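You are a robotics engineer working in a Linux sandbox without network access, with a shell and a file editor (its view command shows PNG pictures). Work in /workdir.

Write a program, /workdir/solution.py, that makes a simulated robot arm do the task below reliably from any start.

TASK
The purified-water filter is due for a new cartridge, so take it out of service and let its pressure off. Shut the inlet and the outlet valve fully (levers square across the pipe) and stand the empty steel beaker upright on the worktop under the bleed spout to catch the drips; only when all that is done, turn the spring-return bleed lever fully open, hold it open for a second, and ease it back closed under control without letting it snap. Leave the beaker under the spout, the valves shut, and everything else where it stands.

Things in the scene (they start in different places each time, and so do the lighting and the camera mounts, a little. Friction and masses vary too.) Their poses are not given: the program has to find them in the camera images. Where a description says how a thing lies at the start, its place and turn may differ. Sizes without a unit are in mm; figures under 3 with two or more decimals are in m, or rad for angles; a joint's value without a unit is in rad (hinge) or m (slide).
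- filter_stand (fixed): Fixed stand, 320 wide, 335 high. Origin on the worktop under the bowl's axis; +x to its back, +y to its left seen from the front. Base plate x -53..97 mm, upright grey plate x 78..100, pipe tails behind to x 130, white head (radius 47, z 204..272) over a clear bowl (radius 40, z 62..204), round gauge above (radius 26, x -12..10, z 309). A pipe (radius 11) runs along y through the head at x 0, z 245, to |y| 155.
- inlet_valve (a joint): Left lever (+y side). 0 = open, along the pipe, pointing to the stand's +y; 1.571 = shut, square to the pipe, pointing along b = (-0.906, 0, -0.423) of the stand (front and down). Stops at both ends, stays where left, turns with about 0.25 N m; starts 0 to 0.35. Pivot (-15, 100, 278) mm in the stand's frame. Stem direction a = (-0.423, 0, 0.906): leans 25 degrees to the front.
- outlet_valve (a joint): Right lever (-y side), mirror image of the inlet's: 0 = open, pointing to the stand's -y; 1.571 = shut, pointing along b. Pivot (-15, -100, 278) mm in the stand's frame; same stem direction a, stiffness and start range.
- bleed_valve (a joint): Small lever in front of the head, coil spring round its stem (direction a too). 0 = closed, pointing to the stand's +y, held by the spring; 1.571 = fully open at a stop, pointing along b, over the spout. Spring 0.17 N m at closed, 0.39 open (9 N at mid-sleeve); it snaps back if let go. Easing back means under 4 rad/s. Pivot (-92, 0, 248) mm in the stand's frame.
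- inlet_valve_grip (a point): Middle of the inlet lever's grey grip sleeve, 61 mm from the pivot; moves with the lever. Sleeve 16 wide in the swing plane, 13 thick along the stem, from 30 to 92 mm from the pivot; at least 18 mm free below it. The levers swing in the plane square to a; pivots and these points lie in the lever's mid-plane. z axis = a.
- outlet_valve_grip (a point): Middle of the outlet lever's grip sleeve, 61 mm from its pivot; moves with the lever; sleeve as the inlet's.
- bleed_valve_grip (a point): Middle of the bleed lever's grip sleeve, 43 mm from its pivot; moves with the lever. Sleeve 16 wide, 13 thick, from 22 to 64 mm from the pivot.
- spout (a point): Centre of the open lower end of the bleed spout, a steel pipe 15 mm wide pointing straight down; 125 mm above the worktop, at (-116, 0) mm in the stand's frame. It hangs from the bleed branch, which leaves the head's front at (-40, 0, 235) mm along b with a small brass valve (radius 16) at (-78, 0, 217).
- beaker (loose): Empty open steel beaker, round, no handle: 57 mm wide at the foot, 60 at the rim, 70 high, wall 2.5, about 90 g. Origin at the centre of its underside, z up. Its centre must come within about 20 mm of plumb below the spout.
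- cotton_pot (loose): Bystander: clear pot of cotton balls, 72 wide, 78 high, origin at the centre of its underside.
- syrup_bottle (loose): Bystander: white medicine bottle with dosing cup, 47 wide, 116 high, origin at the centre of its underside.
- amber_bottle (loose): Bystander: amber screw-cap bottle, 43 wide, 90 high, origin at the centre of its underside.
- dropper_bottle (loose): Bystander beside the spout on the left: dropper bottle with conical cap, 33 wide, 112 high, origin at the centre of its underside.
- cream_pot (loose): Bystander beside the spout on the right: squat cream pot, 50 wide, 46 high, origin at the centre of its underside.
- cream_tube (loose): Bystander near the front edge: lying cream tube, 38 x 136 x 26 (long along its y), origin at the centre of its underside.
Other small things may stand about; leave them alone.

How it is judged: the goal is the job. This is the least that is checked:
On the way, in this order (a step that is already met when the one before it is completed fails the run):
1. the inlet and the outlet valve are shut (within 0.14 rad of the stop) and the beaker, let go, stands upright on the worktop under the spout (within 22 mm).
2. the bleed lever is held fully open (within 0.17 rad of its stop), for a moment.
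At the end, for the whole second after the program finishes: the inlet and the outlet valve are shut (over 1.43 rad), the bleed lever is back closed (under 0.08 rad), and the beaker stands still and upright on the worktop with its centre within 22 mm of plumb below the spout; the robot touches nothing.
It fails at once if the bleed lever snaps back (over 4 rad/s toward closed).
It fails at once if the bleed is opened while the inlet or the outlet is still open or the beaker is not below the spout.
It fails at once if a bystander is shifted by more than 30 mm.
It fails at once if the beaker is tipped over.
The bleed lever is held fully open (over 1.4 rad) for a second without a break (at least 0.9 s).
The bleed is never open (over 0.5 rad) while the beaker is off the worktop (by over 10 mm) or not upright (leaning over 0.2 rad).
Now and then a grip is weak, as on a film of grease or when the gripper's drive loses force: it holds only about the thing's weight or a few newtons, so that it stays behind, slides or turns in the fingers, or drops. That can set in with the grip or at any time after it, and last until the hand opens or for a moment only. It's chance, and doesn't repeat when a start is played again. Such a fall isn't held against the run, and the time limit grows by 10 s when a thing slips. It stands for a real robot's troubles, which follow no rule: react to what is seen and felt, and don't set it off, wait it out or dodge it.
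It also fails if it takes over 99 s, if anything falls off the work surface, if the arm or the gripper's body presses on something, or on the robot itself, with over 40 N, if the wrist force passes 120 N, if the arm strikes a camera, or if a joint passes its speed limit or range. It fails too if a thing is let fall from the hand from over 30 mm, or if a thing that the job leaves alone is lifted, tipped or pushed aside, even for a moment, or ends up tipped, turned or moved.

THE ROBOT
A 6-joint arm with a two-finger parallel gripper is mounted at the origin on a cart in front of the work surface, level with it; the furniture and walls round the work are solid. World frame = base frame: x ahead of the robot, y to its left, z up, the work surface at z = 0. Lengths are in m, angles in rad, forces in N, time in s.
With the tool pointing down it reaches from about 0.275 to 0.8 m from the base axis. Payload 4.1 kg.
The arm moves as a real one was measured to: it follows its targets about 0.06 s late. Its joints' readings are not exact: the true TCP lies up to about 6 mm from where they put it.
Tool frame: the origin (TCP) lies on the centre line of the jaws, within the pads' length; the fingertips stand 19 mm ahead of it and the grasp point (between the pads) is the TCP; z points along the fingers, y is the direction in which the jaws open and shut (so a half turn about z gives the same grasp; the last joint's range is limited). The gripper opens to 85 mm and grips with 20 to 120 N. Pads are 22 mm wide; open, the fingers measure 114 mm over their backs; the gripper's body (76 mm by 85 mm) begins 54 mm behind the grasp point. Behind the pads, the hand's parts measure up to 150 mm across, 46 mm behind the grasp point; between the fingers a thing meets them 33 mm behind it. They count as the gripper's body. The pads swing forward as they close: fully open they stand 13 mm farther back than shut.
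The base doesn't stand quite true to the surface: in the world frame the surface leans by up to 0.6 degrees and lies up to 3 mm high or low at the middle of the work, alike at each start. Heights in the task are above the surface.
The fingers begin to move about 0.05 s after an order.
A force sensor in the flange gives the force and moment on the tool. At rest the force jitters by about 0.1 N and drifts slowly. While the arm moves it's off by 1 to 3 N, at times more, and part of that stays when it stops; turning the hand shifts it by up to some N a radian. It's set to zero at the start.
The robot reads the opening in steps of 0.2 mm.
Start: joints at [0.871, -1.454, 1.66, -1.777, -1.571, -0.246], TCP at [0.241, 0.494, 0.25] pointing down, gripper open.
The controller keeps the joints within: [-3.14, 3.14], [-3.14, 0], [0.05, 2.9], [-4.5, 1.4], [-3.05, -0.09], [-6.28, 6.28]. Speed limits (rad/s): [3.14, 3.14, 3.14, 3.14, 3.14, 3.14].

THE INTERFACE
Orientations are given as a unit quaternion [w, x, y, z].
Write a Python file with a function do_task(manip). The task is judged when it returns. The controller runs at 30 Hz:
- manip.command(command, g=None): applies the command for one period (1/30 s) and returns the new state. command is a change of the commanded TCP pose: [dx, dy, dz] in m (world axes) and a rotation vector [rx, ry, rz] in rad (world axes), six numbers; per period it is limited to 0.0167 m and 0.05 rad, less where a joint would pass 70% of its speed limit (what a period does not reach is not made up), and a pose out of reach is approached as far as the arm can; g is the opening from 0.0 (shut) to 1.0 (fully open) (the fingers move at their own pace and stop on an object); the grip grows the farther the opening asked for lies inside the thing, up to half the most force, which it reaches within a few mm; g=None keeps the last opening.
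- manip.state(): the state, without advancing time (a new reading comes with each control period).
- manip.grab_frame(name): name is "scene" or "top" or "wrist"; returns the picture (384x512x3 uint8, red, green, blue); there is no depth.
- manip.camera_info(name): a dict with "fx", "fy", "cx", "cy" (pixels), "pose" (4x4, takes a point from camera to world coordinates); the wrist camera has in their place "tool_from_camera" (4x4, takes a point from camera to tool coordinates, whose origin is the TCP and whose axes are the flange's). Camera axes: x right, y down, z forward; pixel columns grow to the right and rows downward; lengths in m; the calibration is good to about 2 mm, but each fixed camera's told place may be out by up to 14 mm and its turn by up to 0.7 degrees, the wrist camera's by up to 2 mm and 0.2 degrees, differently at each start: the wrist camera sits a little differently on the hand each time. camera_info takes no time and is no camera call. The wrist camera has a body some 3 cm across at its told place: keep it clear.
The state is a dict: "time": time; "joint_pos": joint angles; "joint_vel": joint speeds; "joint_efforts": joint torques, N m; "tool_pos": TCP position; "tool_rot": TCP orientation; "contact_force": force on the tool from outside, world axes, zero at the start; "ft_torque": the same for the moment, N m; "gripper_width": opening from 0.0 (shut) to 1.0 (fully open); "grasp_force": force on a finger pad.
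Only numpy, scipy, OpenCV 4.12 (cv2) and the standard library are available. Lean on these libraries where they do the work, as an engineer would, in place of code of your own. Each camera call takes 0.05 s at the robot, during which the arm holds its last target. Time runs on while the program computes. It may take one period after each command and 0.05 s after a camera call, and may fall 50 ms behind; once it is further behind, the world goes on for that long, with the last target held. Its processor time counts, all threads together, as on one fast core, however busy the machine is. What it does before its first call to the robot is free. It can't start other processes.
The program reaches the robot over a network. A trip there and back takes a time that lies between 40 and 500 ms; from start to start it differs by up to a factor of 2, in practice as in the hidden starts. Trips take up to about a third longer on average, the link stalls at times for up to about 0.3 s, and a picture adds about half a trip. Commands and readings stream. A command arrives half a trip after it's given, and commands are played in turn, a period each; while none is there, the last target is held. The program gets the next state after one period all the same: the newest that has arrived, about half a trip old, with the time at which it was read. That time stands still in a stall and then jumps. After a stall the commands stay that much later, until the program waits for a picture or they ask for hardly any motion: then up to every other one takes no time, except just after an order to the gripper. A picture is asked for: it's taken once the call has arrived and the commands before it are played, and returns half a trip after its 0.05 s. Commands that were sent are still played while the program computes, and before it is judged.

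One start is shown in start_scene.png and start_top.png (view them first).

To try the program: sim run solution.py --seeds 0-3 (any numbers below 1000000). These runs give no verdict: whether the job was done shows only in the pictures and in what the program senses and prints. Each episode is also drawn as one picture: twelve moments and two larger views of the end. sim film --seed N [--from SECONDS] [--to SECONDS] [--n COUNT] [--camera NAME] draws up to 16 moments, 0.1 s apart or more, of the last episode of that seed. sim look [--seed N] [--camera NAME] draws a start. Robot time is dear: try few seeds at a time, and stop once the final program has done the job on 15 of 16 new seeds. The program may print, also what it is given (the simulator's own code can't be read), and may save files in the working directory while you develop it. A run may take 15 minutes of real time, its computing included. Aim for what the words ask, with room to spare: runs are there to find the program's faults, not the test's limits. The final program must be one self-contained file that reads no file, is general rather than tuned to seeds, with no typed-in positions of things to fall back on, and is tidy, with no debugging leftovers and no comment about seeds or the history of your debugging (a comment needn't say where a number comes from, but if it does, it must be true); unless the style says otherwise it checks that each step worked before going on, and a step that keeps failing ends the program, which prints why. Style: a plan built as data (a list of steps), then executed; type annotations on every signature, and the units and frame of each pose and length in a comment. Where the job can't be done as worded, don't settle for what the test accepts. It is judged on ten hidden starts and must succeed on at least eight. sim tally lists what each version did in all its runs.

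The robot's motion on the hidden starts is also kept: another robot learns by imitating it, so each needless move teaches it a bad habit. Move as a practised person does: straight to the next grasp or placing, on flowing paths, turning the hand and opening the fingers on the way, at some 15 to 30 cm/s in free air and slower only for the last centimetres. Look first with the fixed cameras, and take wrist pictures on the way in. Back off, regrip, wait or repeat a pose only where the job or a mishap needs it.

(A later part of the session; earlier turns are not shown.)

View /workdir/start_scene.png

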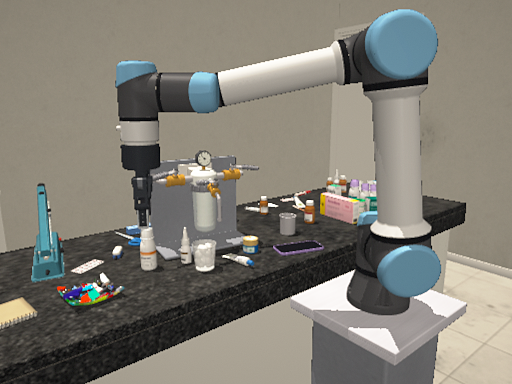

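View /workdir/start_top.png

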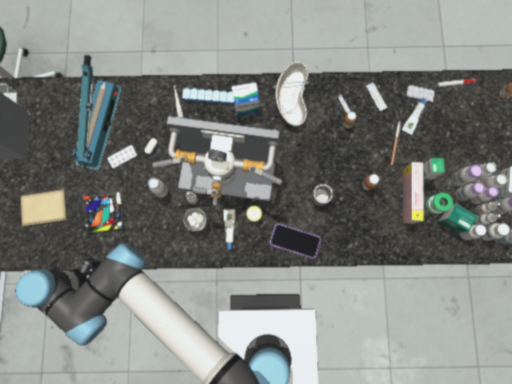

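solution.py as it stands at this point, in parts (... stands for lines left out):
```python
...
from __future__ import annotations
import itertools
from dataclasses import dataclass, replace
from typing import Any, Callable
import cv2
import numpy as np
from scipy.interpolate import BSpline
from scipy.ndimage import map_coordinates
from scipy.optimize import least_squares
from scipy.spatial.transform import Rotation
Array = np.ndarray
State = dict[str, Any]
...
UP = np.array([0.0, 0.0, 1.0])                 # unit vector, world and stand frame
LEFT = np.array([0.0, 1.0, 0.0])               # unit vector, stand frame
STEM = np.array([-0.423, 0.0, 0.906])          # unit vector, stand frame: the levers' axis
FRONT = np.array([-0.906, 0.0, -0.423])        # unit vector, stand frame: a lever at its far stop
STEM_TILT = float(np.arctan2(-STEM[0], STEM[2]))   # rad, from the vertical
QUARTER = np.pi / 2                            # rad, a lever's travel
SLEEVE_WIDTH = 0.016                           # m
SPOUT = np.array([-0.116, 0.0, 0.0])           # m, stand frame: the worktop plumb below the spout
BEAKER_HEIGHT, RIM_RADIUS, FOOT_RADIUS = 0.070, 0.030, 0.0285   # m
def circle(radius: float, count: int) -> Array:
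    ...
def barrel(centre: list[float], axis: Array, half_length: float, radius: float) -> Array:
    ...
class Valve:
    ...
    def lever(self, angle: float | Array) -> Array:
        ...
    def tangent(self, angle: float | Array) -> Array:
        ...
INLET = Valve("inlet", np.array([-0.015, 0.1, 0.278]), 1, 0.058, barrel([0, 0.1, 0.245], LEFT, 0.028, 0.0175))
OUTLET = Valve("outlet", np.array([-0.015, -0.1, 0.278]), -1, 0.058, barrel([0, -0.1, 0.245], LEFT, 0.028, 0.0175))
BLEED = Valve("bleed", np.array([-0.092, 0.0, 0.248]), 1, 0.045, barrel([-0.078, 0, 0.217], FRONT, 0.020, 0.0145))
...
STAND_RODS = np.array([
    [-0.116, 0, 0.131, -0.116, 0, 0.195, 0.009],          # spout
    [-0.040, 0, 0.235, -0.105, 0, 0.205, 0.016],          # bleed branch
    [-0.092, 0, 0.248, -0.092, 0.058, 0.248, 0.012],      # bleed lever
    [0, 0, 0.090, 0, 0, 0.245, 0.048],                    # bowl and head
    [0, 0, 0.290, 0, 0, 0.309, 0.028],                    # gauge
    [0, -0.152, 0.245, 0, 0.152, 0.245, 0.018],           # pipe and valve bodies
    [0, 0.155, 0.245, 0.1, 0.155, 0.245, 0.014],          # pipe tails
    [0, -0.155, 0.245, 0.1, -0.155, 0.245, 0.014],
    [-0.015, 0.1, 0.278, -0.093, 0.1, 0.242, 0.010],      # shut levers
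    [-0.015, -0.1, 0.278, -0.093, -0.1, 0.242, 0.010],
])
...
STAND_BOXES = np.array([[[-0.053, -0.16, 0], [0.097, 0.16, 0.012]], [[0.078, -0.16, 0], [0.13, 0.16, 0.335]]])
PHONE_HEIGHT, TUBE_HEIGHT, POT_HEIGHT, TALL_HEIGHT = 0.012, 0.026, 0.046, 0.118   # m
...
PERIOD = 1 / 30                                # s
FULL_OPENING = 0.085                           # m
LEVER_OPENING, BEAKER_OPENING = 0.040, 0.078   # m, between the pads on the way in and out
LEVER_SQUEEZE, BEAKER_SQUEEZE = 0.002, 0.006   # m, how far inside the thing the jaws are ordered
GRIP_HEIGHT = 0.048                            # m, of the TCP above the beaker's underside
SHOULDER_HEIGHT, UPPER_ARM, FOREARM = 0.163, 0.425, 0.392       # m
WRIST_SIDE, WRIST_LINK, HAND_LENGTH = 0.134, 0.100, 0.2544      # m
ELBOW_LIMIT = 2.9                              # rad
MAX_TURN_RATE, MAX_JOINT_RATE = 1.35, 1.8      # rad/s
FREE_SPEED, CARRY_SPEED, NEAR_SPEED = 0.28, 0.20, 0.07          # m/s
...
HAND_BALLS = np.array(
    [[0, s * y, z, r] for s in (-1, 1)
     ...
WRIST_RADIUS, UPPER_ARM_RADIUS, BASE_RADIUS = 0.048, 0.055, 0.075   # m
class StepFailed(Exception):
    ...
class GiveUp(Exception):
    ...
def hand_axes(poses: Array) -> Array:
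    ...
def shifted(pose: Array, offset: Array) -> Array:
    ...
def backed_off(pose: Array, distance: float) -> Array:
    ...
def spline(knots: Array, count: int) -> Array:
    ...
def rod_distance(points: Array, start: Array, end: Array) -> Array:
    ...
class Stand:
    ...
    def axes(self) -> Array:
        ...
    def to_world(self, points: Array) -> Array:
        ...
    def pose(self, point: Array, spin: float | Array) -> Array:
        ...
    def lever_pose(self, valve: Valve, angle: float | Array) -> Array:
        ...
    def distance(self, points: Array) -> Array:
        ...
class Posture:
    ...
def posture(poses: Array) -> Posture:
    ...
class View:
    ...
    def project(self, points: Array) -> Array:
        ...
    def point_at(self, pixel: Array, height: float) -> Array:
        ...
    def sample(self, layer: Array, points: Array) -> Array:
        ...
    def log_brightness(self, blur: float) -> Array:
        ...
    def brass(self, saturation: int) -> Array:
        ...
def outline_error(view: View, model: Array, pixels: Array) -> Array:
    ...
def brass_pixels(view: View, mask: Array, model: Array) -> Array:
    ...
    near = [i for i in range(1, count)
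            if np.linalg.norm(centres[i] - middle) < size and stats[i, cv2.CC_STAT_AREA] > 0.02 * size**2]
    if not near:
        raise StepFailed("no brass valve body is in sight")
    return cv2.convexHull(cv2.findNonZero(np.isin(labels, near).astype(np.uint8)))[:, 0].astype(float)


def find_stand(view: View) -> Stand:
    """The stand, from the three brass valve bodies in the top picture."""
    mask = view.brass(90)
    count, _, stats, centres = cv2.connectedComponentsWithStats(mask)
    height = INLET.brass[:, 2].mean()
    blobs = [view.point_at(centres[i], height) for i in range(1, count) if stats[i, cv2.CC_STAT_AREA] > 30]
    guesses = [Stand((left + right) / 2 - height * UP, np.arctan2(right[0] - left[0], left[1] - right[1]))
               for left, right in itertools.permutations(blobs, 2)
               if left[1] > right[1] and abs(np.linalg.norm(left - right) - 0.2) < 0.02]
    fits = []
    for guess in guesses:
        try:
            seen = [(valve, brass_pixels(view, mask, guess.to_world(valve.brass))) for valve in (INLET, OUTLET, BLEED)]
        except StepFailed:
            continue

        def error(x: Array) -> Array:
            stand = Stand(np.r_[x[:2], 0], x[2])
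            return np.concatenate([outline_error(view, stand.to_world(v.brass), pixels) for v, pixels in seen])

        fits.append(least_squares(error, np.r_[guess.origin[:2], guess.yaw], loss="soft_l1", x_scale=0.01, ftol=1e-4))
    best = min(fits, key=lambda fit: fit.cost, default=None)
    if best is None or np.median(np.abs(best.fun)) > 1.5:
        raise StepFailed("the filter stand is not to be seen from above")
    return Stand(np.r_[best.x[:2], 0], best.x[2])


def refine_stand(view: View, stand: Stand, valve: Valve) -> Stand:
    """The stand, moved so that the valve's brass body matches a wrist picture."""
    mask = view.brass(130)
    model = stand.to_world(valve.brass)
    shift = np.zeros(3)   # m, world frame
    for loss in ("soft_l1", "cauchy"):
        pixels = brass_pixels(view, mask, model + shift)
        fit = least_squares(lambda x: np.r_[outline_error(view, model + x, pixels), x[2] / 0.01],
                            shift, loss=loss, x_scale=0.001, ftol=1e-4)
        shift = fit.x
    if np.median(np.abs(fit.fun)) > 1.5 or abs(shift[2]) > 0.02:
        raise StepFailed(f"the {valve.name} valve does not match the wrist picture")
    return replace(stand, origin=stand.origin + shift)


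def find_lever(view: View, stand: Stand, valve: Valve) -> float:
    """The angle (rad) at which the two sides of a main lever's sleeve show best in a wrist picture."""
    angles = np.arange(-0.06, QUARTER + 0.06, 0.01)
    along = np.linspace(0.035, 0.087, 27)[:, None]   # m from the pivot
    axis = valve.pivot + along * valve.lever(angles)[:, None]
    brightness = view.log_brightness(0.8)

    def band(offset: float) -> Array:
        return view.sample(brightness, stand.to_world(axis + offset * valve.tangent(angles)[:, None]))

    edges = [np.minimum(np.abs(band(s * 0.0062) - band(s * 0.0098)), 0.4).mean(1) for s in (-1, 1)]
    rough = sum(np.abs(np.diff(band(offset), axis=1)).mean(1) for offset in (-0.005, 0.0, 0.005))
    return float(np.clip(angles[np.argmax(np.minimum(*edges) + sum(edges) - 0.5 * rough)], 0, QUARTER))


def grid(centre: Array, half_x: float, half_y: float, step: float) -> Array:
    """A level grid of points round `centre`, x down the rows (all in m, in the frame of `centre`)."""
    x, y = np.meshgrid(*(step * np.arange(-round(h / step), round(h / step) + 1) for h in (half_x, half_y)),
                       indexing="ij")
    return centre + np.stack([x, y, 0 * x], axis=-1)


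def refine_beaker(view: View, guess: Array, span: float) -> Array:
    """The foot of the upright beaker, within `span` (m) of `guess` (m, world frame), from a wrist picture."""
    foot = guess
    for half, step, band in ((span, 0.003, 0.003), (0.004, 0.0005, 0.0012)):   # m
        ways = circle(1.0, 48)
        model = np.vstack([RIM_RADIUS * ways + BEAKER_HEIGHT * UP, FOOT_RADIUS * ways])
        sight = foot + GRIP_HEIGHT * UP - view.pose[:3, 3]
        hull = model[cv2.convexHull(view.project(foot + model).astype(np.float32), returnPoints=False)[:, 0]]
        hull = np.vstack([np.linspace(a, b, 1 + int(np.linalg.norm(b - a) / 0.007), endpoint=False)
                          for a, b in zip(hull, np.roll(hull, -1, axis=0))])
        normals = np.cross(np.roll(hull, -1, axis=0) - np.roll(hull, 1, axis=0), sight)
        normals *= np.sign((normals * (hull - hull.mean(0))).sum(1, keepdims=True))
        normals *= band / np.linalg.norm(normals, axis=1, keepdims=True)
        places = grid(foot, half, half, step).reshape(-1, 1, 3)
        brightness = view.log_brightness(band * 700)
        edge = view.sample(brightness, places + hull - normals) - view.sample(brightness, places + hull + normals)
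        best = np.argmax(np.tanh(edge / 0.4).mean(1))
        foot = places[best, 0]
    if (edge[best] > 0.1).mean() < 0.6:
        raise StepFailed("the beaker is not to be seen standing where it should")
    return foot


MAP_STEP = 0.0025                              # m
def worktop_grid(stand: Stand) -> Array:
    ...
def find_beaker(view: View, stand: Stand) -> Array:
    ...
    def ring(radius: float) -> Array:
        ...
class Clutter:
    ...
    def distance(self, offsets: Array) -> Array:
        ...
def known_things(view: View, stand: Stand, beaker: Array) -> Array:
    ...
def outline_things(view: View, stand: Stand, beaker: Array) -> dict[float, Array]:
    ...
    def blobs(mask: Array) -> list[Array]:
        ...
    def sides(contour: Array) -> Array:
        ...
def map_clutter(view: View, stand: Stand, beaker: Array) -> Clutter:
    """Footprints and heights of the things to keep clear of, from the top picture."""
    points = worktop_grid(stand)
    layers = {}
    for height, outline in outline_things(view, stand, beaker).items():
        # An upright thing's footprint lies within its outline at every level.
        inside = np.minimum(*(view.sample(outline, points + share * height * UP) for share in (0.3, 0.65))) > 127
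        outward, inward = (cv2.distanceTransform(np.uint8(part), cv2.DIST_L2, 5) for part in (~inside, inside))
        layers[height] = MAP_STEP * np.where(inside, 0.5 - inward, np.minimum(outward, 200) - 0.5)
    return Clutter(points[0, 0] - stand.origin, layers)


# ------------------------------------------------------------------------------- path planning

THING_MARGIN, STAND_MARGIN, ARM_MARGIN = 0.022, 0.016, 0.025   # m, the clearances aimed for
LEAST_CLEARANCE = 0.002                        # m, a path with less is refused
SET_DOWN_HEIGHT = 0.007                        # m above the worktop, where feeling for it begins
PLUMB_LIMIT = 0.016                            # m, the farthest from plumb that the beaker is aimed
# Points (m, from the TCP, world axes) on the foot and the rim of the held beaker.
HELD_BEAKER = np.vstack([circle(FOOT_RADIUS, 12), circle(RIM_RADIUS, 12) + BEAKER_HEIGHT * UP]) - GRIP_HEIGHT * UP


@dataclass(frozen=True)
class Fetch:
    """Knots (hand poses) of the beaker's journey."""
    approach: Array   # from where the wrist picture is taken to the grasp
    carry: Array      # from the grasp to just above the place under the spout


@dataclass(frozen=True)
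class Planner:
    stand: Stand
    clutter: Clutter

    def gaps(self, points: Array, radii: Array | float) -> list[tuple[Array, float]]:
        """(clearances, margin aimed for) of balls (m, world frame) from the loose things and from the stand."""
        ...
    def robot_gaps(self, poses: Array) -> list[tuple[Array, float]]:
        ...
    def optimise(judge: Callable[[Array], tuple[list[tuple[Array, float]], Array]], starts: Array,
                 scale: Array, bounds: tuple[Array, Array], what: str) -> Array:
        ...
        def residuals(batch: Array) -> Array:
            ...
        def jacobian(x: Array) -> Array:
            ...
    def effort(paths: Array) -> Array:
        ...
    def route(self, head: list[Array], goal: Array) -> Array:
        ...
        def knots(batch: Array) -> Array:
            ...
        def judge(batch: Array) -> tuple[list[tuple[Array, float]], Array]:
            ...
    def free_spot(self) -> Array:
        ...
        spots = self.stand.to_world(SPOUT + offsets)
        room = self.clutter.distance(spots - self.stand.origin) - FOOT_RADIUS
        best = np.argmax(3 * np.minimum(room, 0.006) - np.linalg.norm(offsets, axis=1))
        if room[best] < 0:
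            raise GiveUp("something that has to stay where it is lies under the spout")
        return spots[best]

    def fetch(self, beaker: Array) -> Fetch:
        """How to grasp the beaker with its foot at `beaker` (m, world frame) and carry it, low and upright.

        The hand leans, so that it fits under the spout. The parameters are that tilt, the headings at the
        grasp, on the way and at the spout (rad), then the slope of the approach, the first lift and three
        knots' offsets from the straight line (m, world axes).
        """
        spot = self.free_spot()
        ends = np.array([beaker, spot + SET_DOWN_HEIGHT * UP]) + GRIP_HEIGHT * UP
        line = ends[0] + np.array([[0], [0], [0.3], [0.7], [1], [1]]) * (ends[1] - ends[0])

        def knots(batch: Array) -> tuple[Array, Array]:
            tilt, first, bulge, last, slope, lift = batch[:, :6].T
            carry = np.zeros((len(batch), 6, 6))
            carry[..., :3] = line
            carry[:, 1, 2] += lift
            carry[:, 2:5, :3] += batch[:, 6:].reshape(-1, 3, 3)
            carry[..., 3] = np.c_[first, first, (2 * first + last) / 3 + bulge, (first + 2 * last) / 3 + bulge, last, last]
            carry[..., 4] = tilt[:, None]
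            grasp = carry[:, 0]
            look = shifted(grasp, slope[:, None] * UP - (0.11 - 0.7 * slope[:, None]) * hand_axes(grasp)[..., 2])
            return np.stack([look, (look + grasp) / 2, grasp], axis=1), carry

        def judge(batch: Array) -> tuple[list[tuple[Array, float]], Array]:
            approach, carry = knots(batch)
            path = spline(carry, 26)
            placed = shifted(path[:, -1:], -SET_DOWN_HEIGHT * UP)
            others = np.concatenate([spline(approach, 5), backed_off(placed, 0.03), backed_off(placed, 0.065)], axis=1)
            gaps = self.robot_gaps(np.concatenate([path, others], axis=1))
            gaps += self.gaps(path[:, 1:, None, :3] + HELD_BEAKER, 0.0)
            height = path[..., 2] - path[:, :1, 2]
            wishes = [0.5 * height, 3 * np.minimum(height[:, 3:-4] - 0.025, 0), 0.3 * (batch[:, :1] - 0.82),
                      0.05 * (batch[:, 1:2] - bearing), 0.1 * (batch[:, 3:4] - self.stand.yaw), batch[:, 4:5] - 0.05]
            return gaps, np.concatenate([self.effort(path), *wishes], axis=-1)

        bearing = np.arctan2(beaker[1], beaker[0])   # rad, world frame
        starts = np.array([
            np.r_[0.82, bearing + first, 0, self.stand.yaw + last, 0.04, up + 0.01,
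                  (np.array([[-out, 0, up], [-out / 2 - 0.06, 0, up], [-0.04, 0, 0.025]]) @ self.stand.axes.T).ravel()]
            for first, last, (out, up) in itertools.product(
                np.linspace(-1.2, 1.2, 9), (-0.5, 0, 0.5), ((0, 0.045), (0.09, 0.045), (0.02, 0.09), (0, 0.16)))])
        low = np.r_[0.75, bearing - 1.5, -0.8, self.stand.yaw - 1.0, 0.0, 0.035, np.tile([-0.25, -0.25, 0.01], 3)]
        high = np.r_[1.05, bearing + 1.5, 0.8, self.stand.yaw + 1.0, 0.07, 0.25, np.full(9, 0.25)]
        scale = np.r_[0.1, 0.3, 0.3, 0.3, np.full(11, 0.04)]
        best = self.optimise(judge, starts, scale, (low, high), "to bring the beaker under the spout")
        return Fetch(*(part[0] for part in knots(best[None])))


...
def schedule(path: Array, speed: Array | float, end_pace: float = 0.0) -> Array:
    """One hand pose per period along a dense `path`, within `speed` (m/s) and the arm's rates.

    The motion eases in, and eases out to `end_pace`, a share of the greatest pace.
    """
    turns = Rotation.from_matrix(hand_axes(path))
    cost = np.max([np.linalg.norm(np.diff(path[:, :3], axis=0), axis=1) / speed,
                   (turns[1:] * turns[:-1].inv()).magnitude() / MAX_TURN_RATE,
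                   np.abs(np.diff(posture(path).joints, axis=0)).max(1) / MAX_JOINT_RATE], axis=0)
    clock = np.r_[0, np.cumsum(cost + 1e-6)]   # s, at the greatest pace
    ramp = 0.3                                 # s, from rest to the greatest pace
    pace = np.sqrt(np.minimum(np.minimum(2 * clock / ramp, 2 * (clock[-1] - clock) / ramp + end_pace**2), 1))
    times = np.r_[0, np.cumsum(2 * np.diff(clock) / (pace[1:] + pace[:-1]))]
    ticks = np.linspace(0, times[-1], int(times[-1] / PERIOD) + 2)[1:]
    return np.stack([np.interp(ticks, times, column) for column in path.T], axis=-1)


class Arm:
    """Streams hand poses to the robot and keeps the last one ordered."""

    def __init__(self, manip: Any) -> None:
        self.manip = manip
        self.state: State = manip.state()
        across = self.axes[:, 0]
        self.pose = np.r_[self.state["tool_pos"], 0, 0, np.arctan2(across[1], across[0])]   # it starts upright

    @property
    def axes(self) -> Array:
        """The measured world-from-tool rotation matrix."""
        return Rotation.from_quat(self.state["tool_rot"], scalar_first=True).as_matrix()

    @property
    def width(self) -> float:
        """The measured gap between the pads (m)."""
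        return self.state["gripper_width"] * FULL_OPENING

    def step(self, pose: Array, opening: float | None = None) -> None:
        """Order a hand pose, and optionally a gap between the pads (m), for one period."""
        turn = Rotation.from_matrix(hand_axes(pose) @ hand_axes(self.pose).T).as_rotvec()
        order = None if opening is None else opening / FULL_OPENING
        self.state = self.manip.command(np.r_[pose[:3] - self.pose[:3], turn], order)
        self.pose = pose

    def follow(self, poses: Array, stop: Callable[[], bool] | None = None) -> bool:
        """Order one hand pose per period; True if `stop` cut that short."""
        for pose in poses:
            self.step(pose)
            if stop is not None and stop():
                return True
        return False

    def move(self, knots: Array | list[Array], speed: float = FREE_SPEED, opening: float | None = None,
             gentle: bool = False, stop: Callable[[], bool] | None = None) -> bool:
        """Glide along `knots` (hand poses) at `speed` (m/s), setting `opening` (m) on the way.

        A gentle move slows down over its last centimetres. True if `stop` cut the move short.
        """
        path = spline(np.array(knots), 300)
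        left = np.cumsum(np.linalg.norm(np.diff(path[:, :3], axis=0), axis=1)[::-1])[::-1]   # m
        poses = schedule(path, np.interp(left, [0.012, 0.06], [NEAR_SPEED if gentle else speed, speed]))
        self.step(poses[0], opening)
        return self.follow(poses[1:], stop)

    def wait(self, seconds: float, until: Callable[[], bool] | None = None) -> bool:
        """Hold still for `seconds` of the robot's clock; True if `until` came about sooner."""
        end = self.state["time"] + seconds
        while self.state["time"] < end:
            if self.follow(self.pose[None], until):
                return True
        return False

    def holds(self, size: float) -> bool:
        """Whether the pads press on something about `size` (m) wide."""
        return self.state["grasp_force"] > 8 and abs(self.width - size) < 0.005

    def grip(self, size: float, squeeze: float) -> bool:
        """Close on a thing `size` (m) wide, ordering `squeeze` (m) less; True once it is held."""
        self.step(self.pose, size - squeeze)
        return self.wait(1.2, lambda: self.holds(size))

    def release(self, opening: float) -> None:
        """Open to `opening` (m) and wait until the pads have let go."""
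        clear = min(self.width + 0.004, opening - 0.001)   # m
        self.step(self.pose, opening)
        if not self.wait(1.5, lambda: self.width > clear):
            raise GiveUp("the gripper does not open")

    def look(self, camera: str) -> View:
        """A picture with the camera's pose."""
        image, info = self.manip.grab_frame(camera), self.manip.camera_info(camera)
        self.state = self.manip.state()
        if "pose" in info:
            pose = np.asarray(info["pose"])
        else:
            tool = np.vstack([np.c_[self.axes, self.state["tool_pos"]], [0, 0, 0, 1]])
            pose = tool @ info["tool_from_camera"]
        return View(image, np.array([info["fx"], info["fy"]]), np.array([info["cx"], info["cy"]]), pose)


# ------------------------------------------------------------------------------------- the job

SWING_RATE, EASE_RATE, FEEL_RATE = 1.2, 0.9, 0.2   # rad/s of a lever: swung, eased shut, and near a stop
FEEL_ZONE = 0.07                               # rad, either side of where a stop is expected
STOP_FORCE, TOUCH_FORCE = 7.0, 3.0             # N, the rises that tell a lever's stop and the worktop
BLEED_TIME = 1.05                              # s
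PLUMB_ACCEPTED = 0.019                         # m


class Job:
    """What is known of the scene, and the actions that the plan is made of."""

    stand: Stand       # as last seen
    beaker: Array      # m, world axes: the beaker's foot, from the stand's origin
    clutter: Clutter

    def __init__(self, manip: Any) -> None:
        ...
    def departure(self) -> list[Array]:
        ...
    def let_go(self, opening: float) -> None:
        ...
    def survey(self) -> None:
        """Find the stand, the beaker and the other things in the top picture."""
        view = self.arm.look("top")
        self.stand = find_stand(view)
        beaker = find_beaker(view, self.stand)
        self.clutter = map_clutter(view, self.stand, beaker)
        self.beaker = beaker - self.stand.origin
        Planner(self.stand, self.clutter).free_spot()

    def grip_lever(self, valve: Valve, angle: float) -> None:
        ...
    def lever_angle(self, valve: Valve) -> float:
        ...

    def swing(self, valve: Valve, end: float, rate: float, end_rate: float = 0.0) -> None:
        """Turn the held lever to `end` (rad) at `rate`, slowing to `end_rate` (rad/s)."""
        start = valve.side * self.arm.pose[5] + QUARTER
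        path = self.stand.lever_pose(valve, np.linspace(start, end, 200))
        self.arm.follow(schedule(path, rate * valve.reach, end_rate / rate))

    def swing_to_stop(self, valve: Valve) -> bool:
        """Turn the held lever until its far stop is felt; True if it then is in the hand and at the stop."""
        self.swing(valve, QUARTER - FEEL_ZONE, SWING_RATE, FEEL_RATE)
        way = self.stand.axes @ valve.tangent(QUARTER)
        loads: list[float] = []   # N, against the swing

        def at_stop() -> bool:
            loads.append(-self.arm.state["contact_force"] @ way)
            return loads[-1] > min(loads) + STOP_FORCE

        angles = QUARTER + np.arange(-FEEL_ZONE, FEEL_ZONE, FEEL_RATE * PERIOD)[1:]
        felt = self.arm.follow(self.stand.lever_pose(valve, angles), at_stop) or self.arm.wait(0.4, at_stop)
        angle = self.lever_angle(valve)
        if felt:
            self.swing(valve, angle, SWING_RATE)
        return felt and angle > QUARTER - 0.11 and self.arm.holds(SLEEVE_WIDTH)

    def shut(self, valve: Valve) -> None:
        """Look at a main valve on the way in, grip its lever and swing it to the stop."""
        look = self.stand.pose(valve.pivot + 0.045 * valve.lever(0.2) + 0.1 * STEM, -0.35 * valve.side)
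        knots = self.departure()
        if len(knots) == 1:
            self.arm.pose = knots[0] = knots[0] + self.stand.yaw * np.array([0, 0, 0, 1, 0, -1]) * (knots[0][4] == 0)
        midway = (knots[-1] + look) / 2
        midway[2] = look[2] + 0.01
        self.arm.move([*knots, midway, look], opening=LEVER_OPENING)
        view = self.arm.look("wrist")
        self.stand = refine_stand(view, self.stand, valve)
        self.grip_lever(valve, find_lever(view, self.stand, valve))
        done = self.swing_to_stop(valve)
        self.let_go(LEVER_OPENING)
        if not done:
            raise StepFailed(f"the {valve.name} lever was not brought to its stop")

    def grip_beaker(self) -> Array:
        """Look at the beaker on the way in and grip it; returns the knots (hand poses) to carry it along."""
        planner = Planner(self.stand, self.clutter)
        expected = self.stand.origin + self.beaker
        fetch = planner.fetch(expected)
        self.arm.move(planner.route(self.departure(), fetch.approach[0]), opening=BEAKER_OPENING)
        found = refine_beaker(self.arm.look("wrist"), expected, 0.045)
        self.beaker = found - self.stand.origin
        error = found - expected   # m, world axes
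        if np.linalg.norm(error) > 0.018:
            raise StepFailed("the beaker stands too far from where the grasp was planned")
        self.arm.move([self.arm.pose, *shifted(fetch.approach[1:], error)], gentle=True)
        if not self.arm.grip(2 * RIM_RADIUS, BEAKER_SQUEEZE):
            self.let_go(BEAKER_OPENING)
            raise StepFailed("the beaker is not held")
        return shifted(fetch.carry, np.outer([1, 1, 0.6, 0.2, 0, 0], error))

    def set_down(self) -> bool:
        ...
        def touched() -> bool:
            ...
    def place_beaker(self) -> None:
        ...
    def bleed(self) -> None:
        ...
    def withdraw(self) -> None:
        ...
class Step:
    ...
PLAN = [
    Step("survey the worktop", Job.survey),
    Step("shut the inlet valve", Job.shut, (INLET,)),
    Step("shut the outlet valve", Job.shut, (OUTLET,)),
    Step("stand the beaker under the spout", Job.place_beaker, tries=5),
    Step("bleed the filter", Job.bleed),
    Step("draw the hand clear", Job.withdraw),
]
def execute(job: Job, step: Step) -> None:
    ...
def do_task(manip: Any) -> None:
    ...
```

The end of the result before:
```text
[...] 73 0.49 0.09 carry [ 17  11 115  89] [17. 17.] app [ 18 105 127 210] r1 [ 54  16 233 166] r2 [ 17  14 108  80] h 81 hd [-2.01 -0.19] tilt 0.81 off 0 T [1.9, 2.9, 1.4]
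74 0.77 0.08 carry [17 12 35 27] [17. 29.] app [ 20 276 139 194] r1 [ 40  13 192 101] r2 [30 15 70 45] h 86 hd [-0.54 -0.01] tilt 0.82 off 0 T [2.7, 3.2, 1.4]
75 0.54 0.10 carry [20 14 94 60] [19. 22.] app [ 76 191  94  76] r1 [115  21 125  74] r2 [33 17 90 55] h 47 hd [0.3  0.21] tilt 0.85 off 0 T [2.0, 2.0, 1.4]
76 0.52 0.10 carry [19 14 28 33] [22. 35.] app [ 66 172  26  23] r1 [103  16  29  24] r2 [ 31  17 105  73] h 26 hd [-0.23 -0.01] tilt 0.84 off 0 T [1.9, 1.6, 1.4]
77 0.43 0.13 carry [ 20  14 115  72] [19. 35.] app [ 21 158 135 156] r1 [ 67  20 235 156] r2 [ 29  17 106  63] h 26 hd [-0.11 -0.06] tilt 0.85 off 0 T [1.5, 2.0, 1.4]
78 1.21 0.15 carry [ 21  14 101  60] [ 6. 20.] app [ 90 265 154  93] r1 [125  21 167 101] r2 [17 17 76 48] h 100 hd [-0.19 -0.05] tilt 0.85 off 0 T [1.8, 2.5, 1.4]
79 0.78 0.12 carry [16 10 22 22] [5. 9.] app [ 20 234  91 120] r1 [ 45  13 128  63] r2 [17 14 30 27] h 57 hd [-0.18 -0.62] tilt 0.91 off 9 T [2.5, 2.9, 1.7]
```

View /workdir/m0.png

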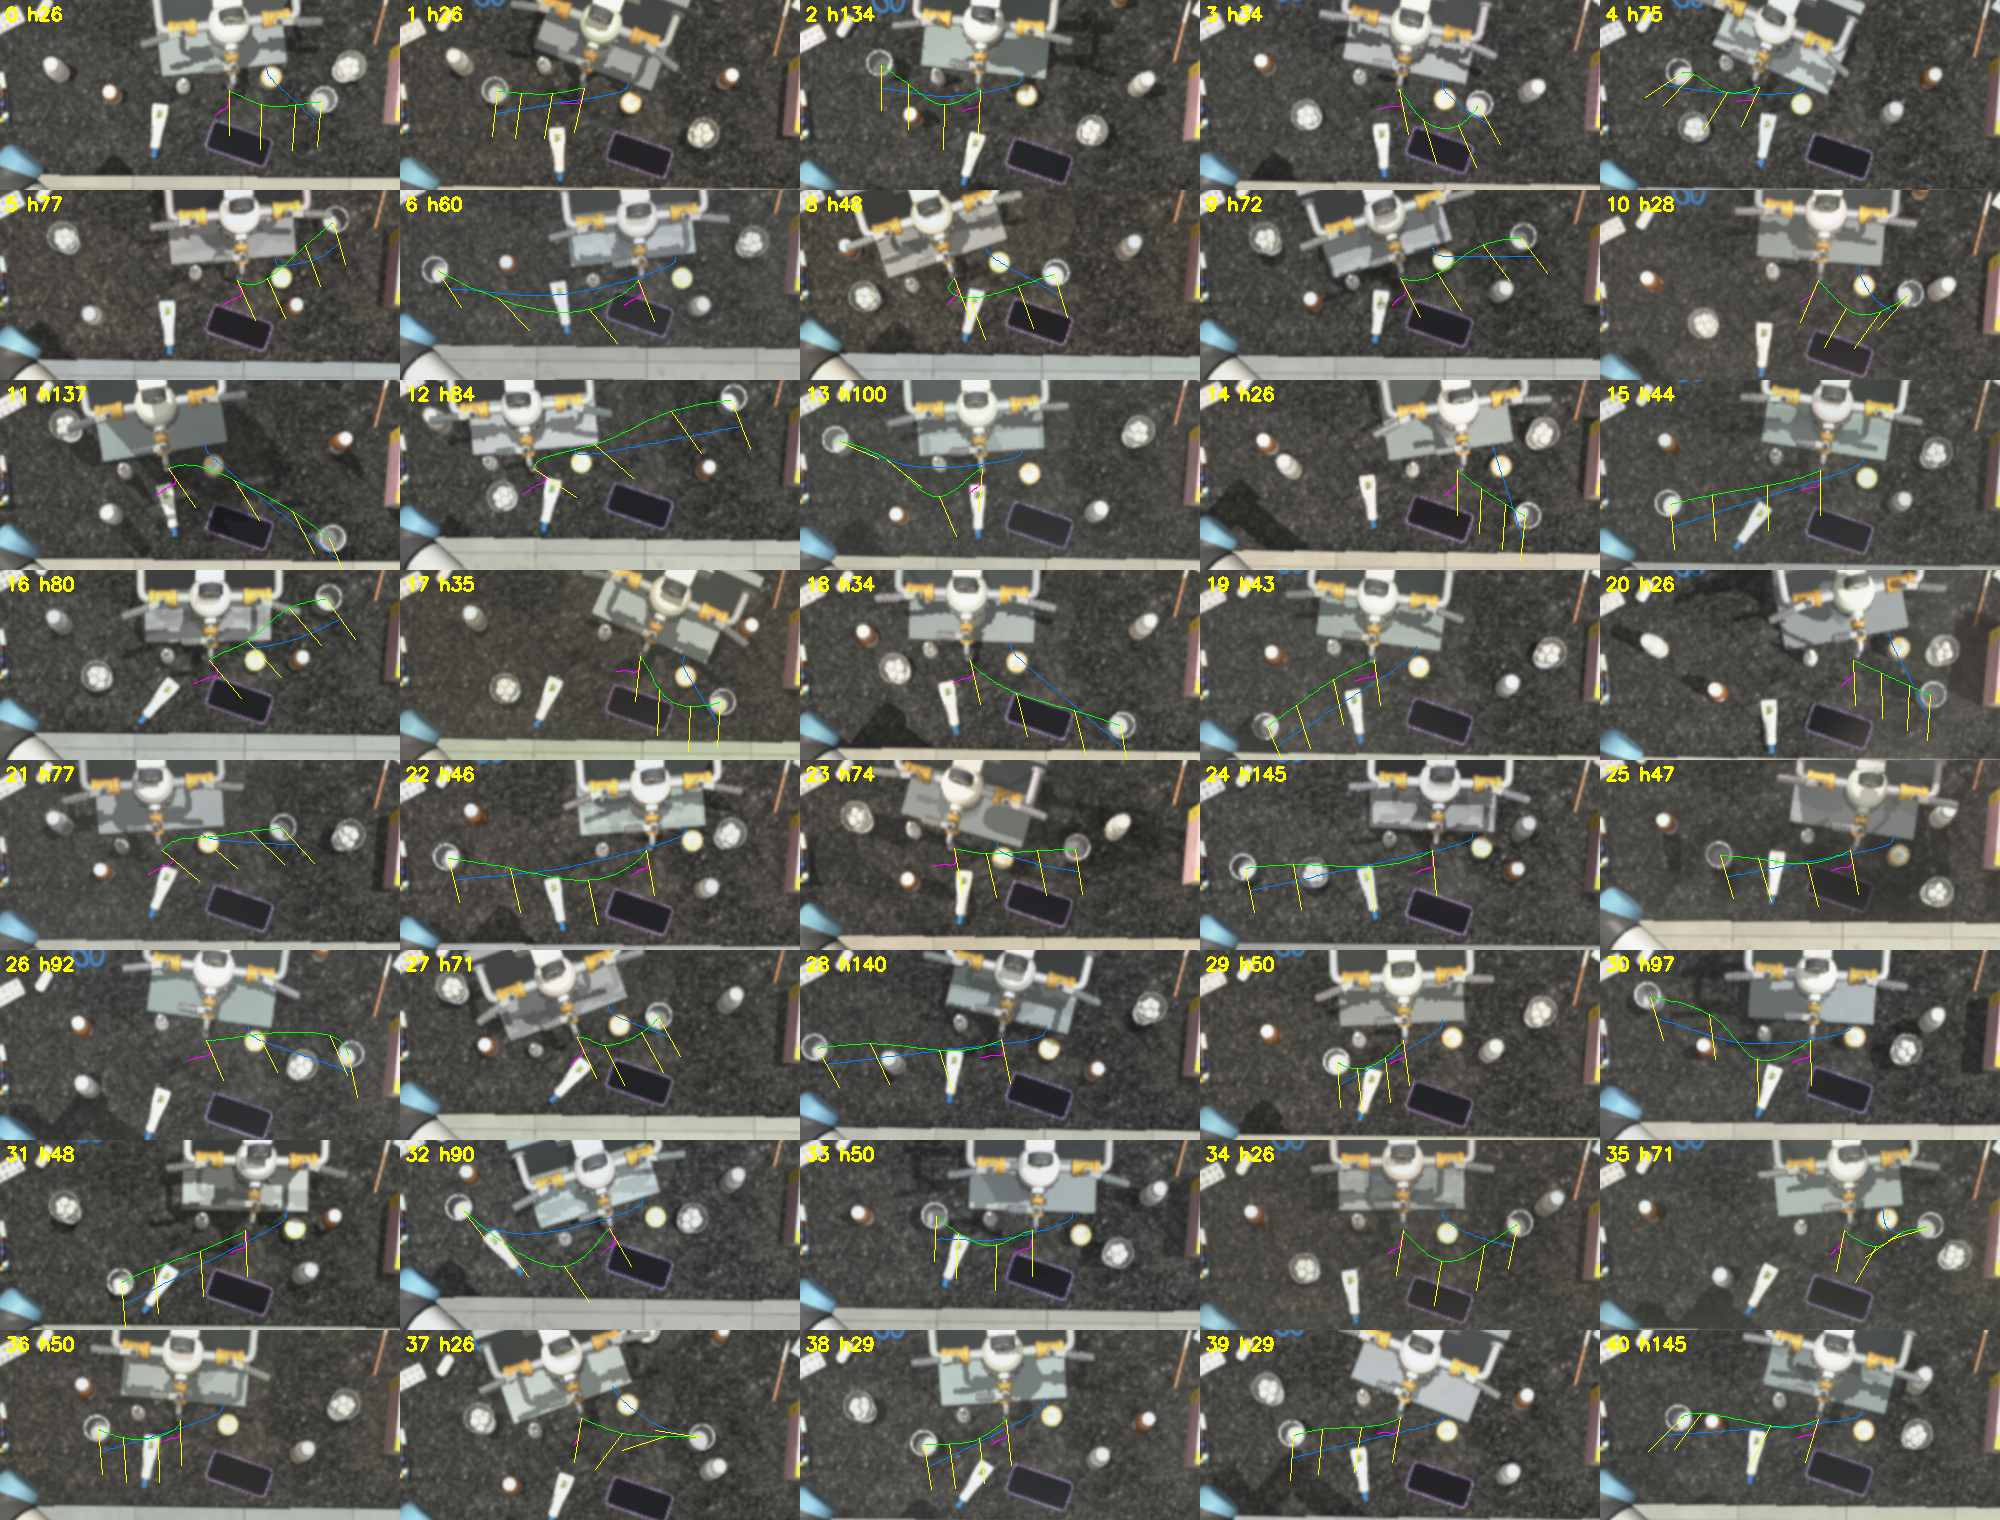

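```bash
cd /workdir; python - <<'E'
s=open('solution.py').read()
s=s.replace('''    carry: Array      # from the grasp to just above the place under the spout
''','''    carry: Array      # from the grasp to just above the place under the spout
    choice: Array     # the planner's parameters for these
''')
s=s.replace("def fetch(self, beaker: Array) -> Fetch:","def fetch(self, beaker: Array, earlier: Fetch | None = None) -> Fetch:")
s=s.replace('''        best = self.optimise(judge, starts, scale, (low, high), "to bring the beaker under the spout")
        return Fetch(*(part[0] for part in knots(best[None])))''','''        if earlier is not None:
            starts = np.clip(earlier.choice, low, high)[None]
        best = self.optimise(judge, starts, scale, (low, high), "to bring the beaker under the spout")
        return Fetch(*(part[0] for part in knots(best[None])), best)''')
s=s.replace('''        knots' offsets from the straight line (m, world axes).
''','''        knots' offsets from the straight line (m, world axes). An `earlier` plan is only touched up.
''')
s=s.replace("        Planner(self.stand, self.clutter).free_spot()\n","        self.draft = Planner(self.stand, self.clutter).fetch(beaker)\n")
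s=s.replace("        fetch = planner.fetch(expected)\n","        fetch, self.draft = planner.fetch(expected, self.draft), None\n")
s=s.replace("    clutter: Clutter\n\n    def __init__(self, manip","    clutter: Clutter\n    draft: Fetch | None   # the beaker's journey as planned before setting off\n\n    def __init__(self, manip")
s=s.replace('''        if len(knots) == 1:
            self.arm.pose = knots[0] = knots[0] + self.stand.yaw * np.array([0, 0, 0, 1, 0, -1]) * (knots[0][4] == 0)
''','')
open('solution.py','w').write(s)
E
cat > rec.txt <<'E'

import pickle as _pk
_do=do_task
class _M:
    def __init__(s,m): s.m=m;s.log=[];s.pics=[];s.g=1;s.ev=[]
    def command(s,c,g=None):
        st=s.m.command(c,g);s.g=s.g if g is None else g;s.log.append((np.array(c),s.g,st));return st
    def state(s): return s.m.state()
    def camera_info(s,n): return s.m.camera_info(n)
    def grab_frame(s,n):
        im=s.m.grab_frame(n);s.pics.append((n,im,s.m.camera_info(n),s.m.state()));return im
def _wrap(name,show):
    f=globals()[name]
    def g(*a,**k):
        try: r=f(*a,**k)
        except StepFailed as e: _m.ev.append((name,len(_m.pics)-1,a[1:],None));raise
        _m.ev.append((name,len(_m.pics)-1,a[1:],r));print(f"{_m.state()['time']:.1f}",name,show(a,r));return r
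    globals()[name]=g
def _meth(name,show=lambda s,a,r:r):
    f=getattr(Job,name)
    def g(s,*a):
        n=len(_m.log);r=f(s,*a);_m.ev.append((name,n,len(_m.log),a,s.stand));print(f"{_m.state()['time']:.1f}",name,show(s,a,r));return r
    setattr(Job,name,g)
np.set_printoptions(precision=3,suppress=True,linewidth=200)
_wrap('find_stand',lambda a,r:(r.origin,round(float(r.yaw),3)))
_wrap('refine_stand',lambda a,r:(a[2].name,((r.origin-a[1].origin)*1e3).round(1),'z',round(float(r.origin[2])*1e3,1)))
_wrap('find_lever',lambda a,r:round(r,2))
_wrap('refine_beaker',lambda a,r:(r,((r-a[1])*1e3).round(1)))
_meth('swing_to_stop',lambda s,a,r:(bool(r),round(s.lever_angle(a[0]),3),round(s.arm.width*1e3,1),round(s.arm.state['grasp_force'])))
_meth('set_down',lambda s,a,r:(r,s.arm.state['tool_pos'],s.arm.pose))
def do_task(m):
    global _m;_m=_M(m);tag=int(abs(m.camera_info('top')['pose'][1,3])*1e7)%100000;print('tag',tag)
    try:_do(_m)
    finally:
        import dataclasses
        cl=lambda x:({k:cl(v) for k,v in x.__dict__.items()} if dataclasses.is_dataclass(x) else tuple(cl(y) for y in x) if isinstance(x,tuple) else x)
        _pk.dump(dict(log=_m.log,pics=_m.pics,ev=[cl(e) for e in _m.ev]),open(f'd/r{tag}.pkl','wb'))
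E
cat > go.sh <<'E'
cat solution.py rec.txt > dev.py; sim run dev.py --seeds $1
E
sh go.sh 0
```

```text
seed 0: ran (30.85 s, 0.8 s of it while the program computed)
  peaks (forces smoothed over 0.04 s; joint_speed as a share of its limit): {'wrist_N': 31.1, 'joint_speed': 0.57}
  printed:
    tag 28171
    0.1 find_stand (array([ 0.626, -0.058,  0.   ]), 0.117)
    3.3 refine_stand ('inlet', array([-14.3,   4.5,   5. ]), 'z', 5.0)
    3.3 find_lever 0.23
    7.2 swing_to_stop (True, 1.572, 14.9, 47)
    9.0 refine_stand ('outlet', array([-1.2, -0.9,  5.3]), 'z', 10.3)
    9.0 find_lever 0.08
    13.1 swing_to_stop (True, 1.604, 14.9, 60)
    14.8 refine_beaker (array([ 0.476, -0.299,  0.01 ]), array([7.5, 0. , 0. ]))
    18.6 set_down (True, array([ 0.496, -0.068,  0.061]), array([ 0.496, -0.068,  0.058, -0.001,  0.854,  0.   ]))
    20.5 refine_stand ('bleed', array([-1. ,  2.9, -1.9]), 'z', 8.4)
    20.5 refine_beaker (array([ 0.5  , -0.067,  0.008]), array([ 5.5, -2. ,  0. ]))
    24.9 swing_to_stop (True, 1.633, 14.9, 50)
    Done: both valves are shut, the beaker is under the spout and the filter is bled.
seed 0 drawn, picture: /workdir/pics/film_7_0.png
1 run
```

View /workdir/pics/film_7_0.png

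```bash
cd /workdir; cat > an.py <<'E'
import pickle,sys,numpy as np,cv2
from solution import *
def load(t):return pickle.load(open(f'd/r{t}.pkl','rb'))
def view(p):
    n,im,i,s=p
    if n=='wrist':
        T=np.eye(4);T[:3,:3]=Rotation.from_quat(s['tool_rot'],scalar_first=True).as_matrix();T[:3,3]=s['tool_pos'];T=T@i['tool_from_camera']
    else:T=i['pose']
    return View(im,np.array([i['fx'],i['fy']]),np.array([i['cx'],i['cy']]),T)
def overlay(r):
    ims={}
    for e in r['ev']:
        if e[0] not in('refine_stand','find_lever','refine_beaker'):continue
        v=view(r['pics'][e[1]]);im=ims.setdefault(e[1],v.image[:,:,::-1].copy())
        if e[3] is None:cv2.putText(im,'FAIL '+e[0],(5,20),0,.6,(0,0,255),2);continue
        if e[0]=='refine_stand':P=Stand(**e[3]).to_world(np.vstack([e[2][1]['brass'],e[2][1]['pivot']+.007*STEM+circle(.007,12)@np.array([LEFT,FRONT,STEM])]))
        if e[0]=='find_lever':va=Valve(**e[2][1]);P=Stand(**e[2][0]).to_world(np.array([va.pivot+a*va.lever(e[3])+b*va.tangent(e[3]) for a in np.linspace(.03,.092,12) for b in(-.008,.008)]))
        if e[0]=='refine_beaker':P=e[3]+np.vstack([circle(.03,36)+.07*UP,circle(.0285,36)])
        for u in v.project(P):cv2.circle(im,tuple(u.round().astype(int)),1,(0,0,255),-1)
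    return list(ims.values())
def plot(r,t0=0,t1=99):
    S=[l[2] for l in r['log']];t=np.array([s['time'] for s in S]);k=(t>=t0)&(t<=t1);t0,t1=t[k].min(),t[k].max()
    F=np.array([Rotation.from_quat(s['tool_rot'],scalar_first=True).inv().apply(s['contact_force']) for s in S])
    P=np.array([s['tool_pos'] for s in S]);v=np.array([np.linalg.norm(l[0][:3])*30 for l in r['log']])
    rows=[('Ftool',F,-40,40),('grip N, width mm',np.array([[s['grasp_force'],s['gripper_width']*85] for s in S]),0,90),('v cm/s, z cm',np.c_[v*100,P[:,2]*100],0,45)]
    out=[]
    for name,Y,lo,hi in rows:
        im=np.full((220,2048,3),255,np.uint8);X=(t[k]-t0)/(t1-t0)*2040
        for g in range(lo,hi,10):y=int(219-(g-lo)/(hi-lo)*219);cv2.line(im,(0,y),(2047,y),(225,)*3);cv2.putText(im,str(g),(0,y),0,.4,(0,0,0))
        for g in range(int(t0)+1,int(t1)+1):x=int((g-t0)/(t1-t0)*2040);cv2.line(im,(x,0),(x,219),(225,)*3);cv2.putText(im,str(g),(x,215),0,.4,(0,0,0))
        for y,c in zip(Y[k].T,((0,0,255),(0,160,0),(255,0,0))):cv2.polylines(im,[np.c_[X,219-(y-lo)/(hi-lo)*219].astype(np.int32)],False,c,1,cv2.LINE_AA)
        cv2.putText(im,name,(40,15),0,.5,(0,0,0));out.append(im)
    return np.vstack(out)
def strip(r):
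    o=overlay(r)
    while len(o)%4:o.append(o[0]*0)
    return np.vstack([np.hstack(o[i:i+4]) for i in range(0,len(o),4)])
if __name__=='__main__':
    if sys.argv[1]=='v':cv2.imwrite('m.png',np.vstack([strip(load(t)) for t in sys.argv[2:]]))
    elif sys.argv[1]=='p':cv2.imwrite('m2.png',np.vstack([plot(load(t)) for t in sys.argv[2:]]))
    else:r=load(sys.argv[1]);cv2.imwrite('m.png',np.vstack([strip(r),plot(r,*map(float,sys.argv[2:]))]))
E
python an.py 28171
```

View /workdir/m.png

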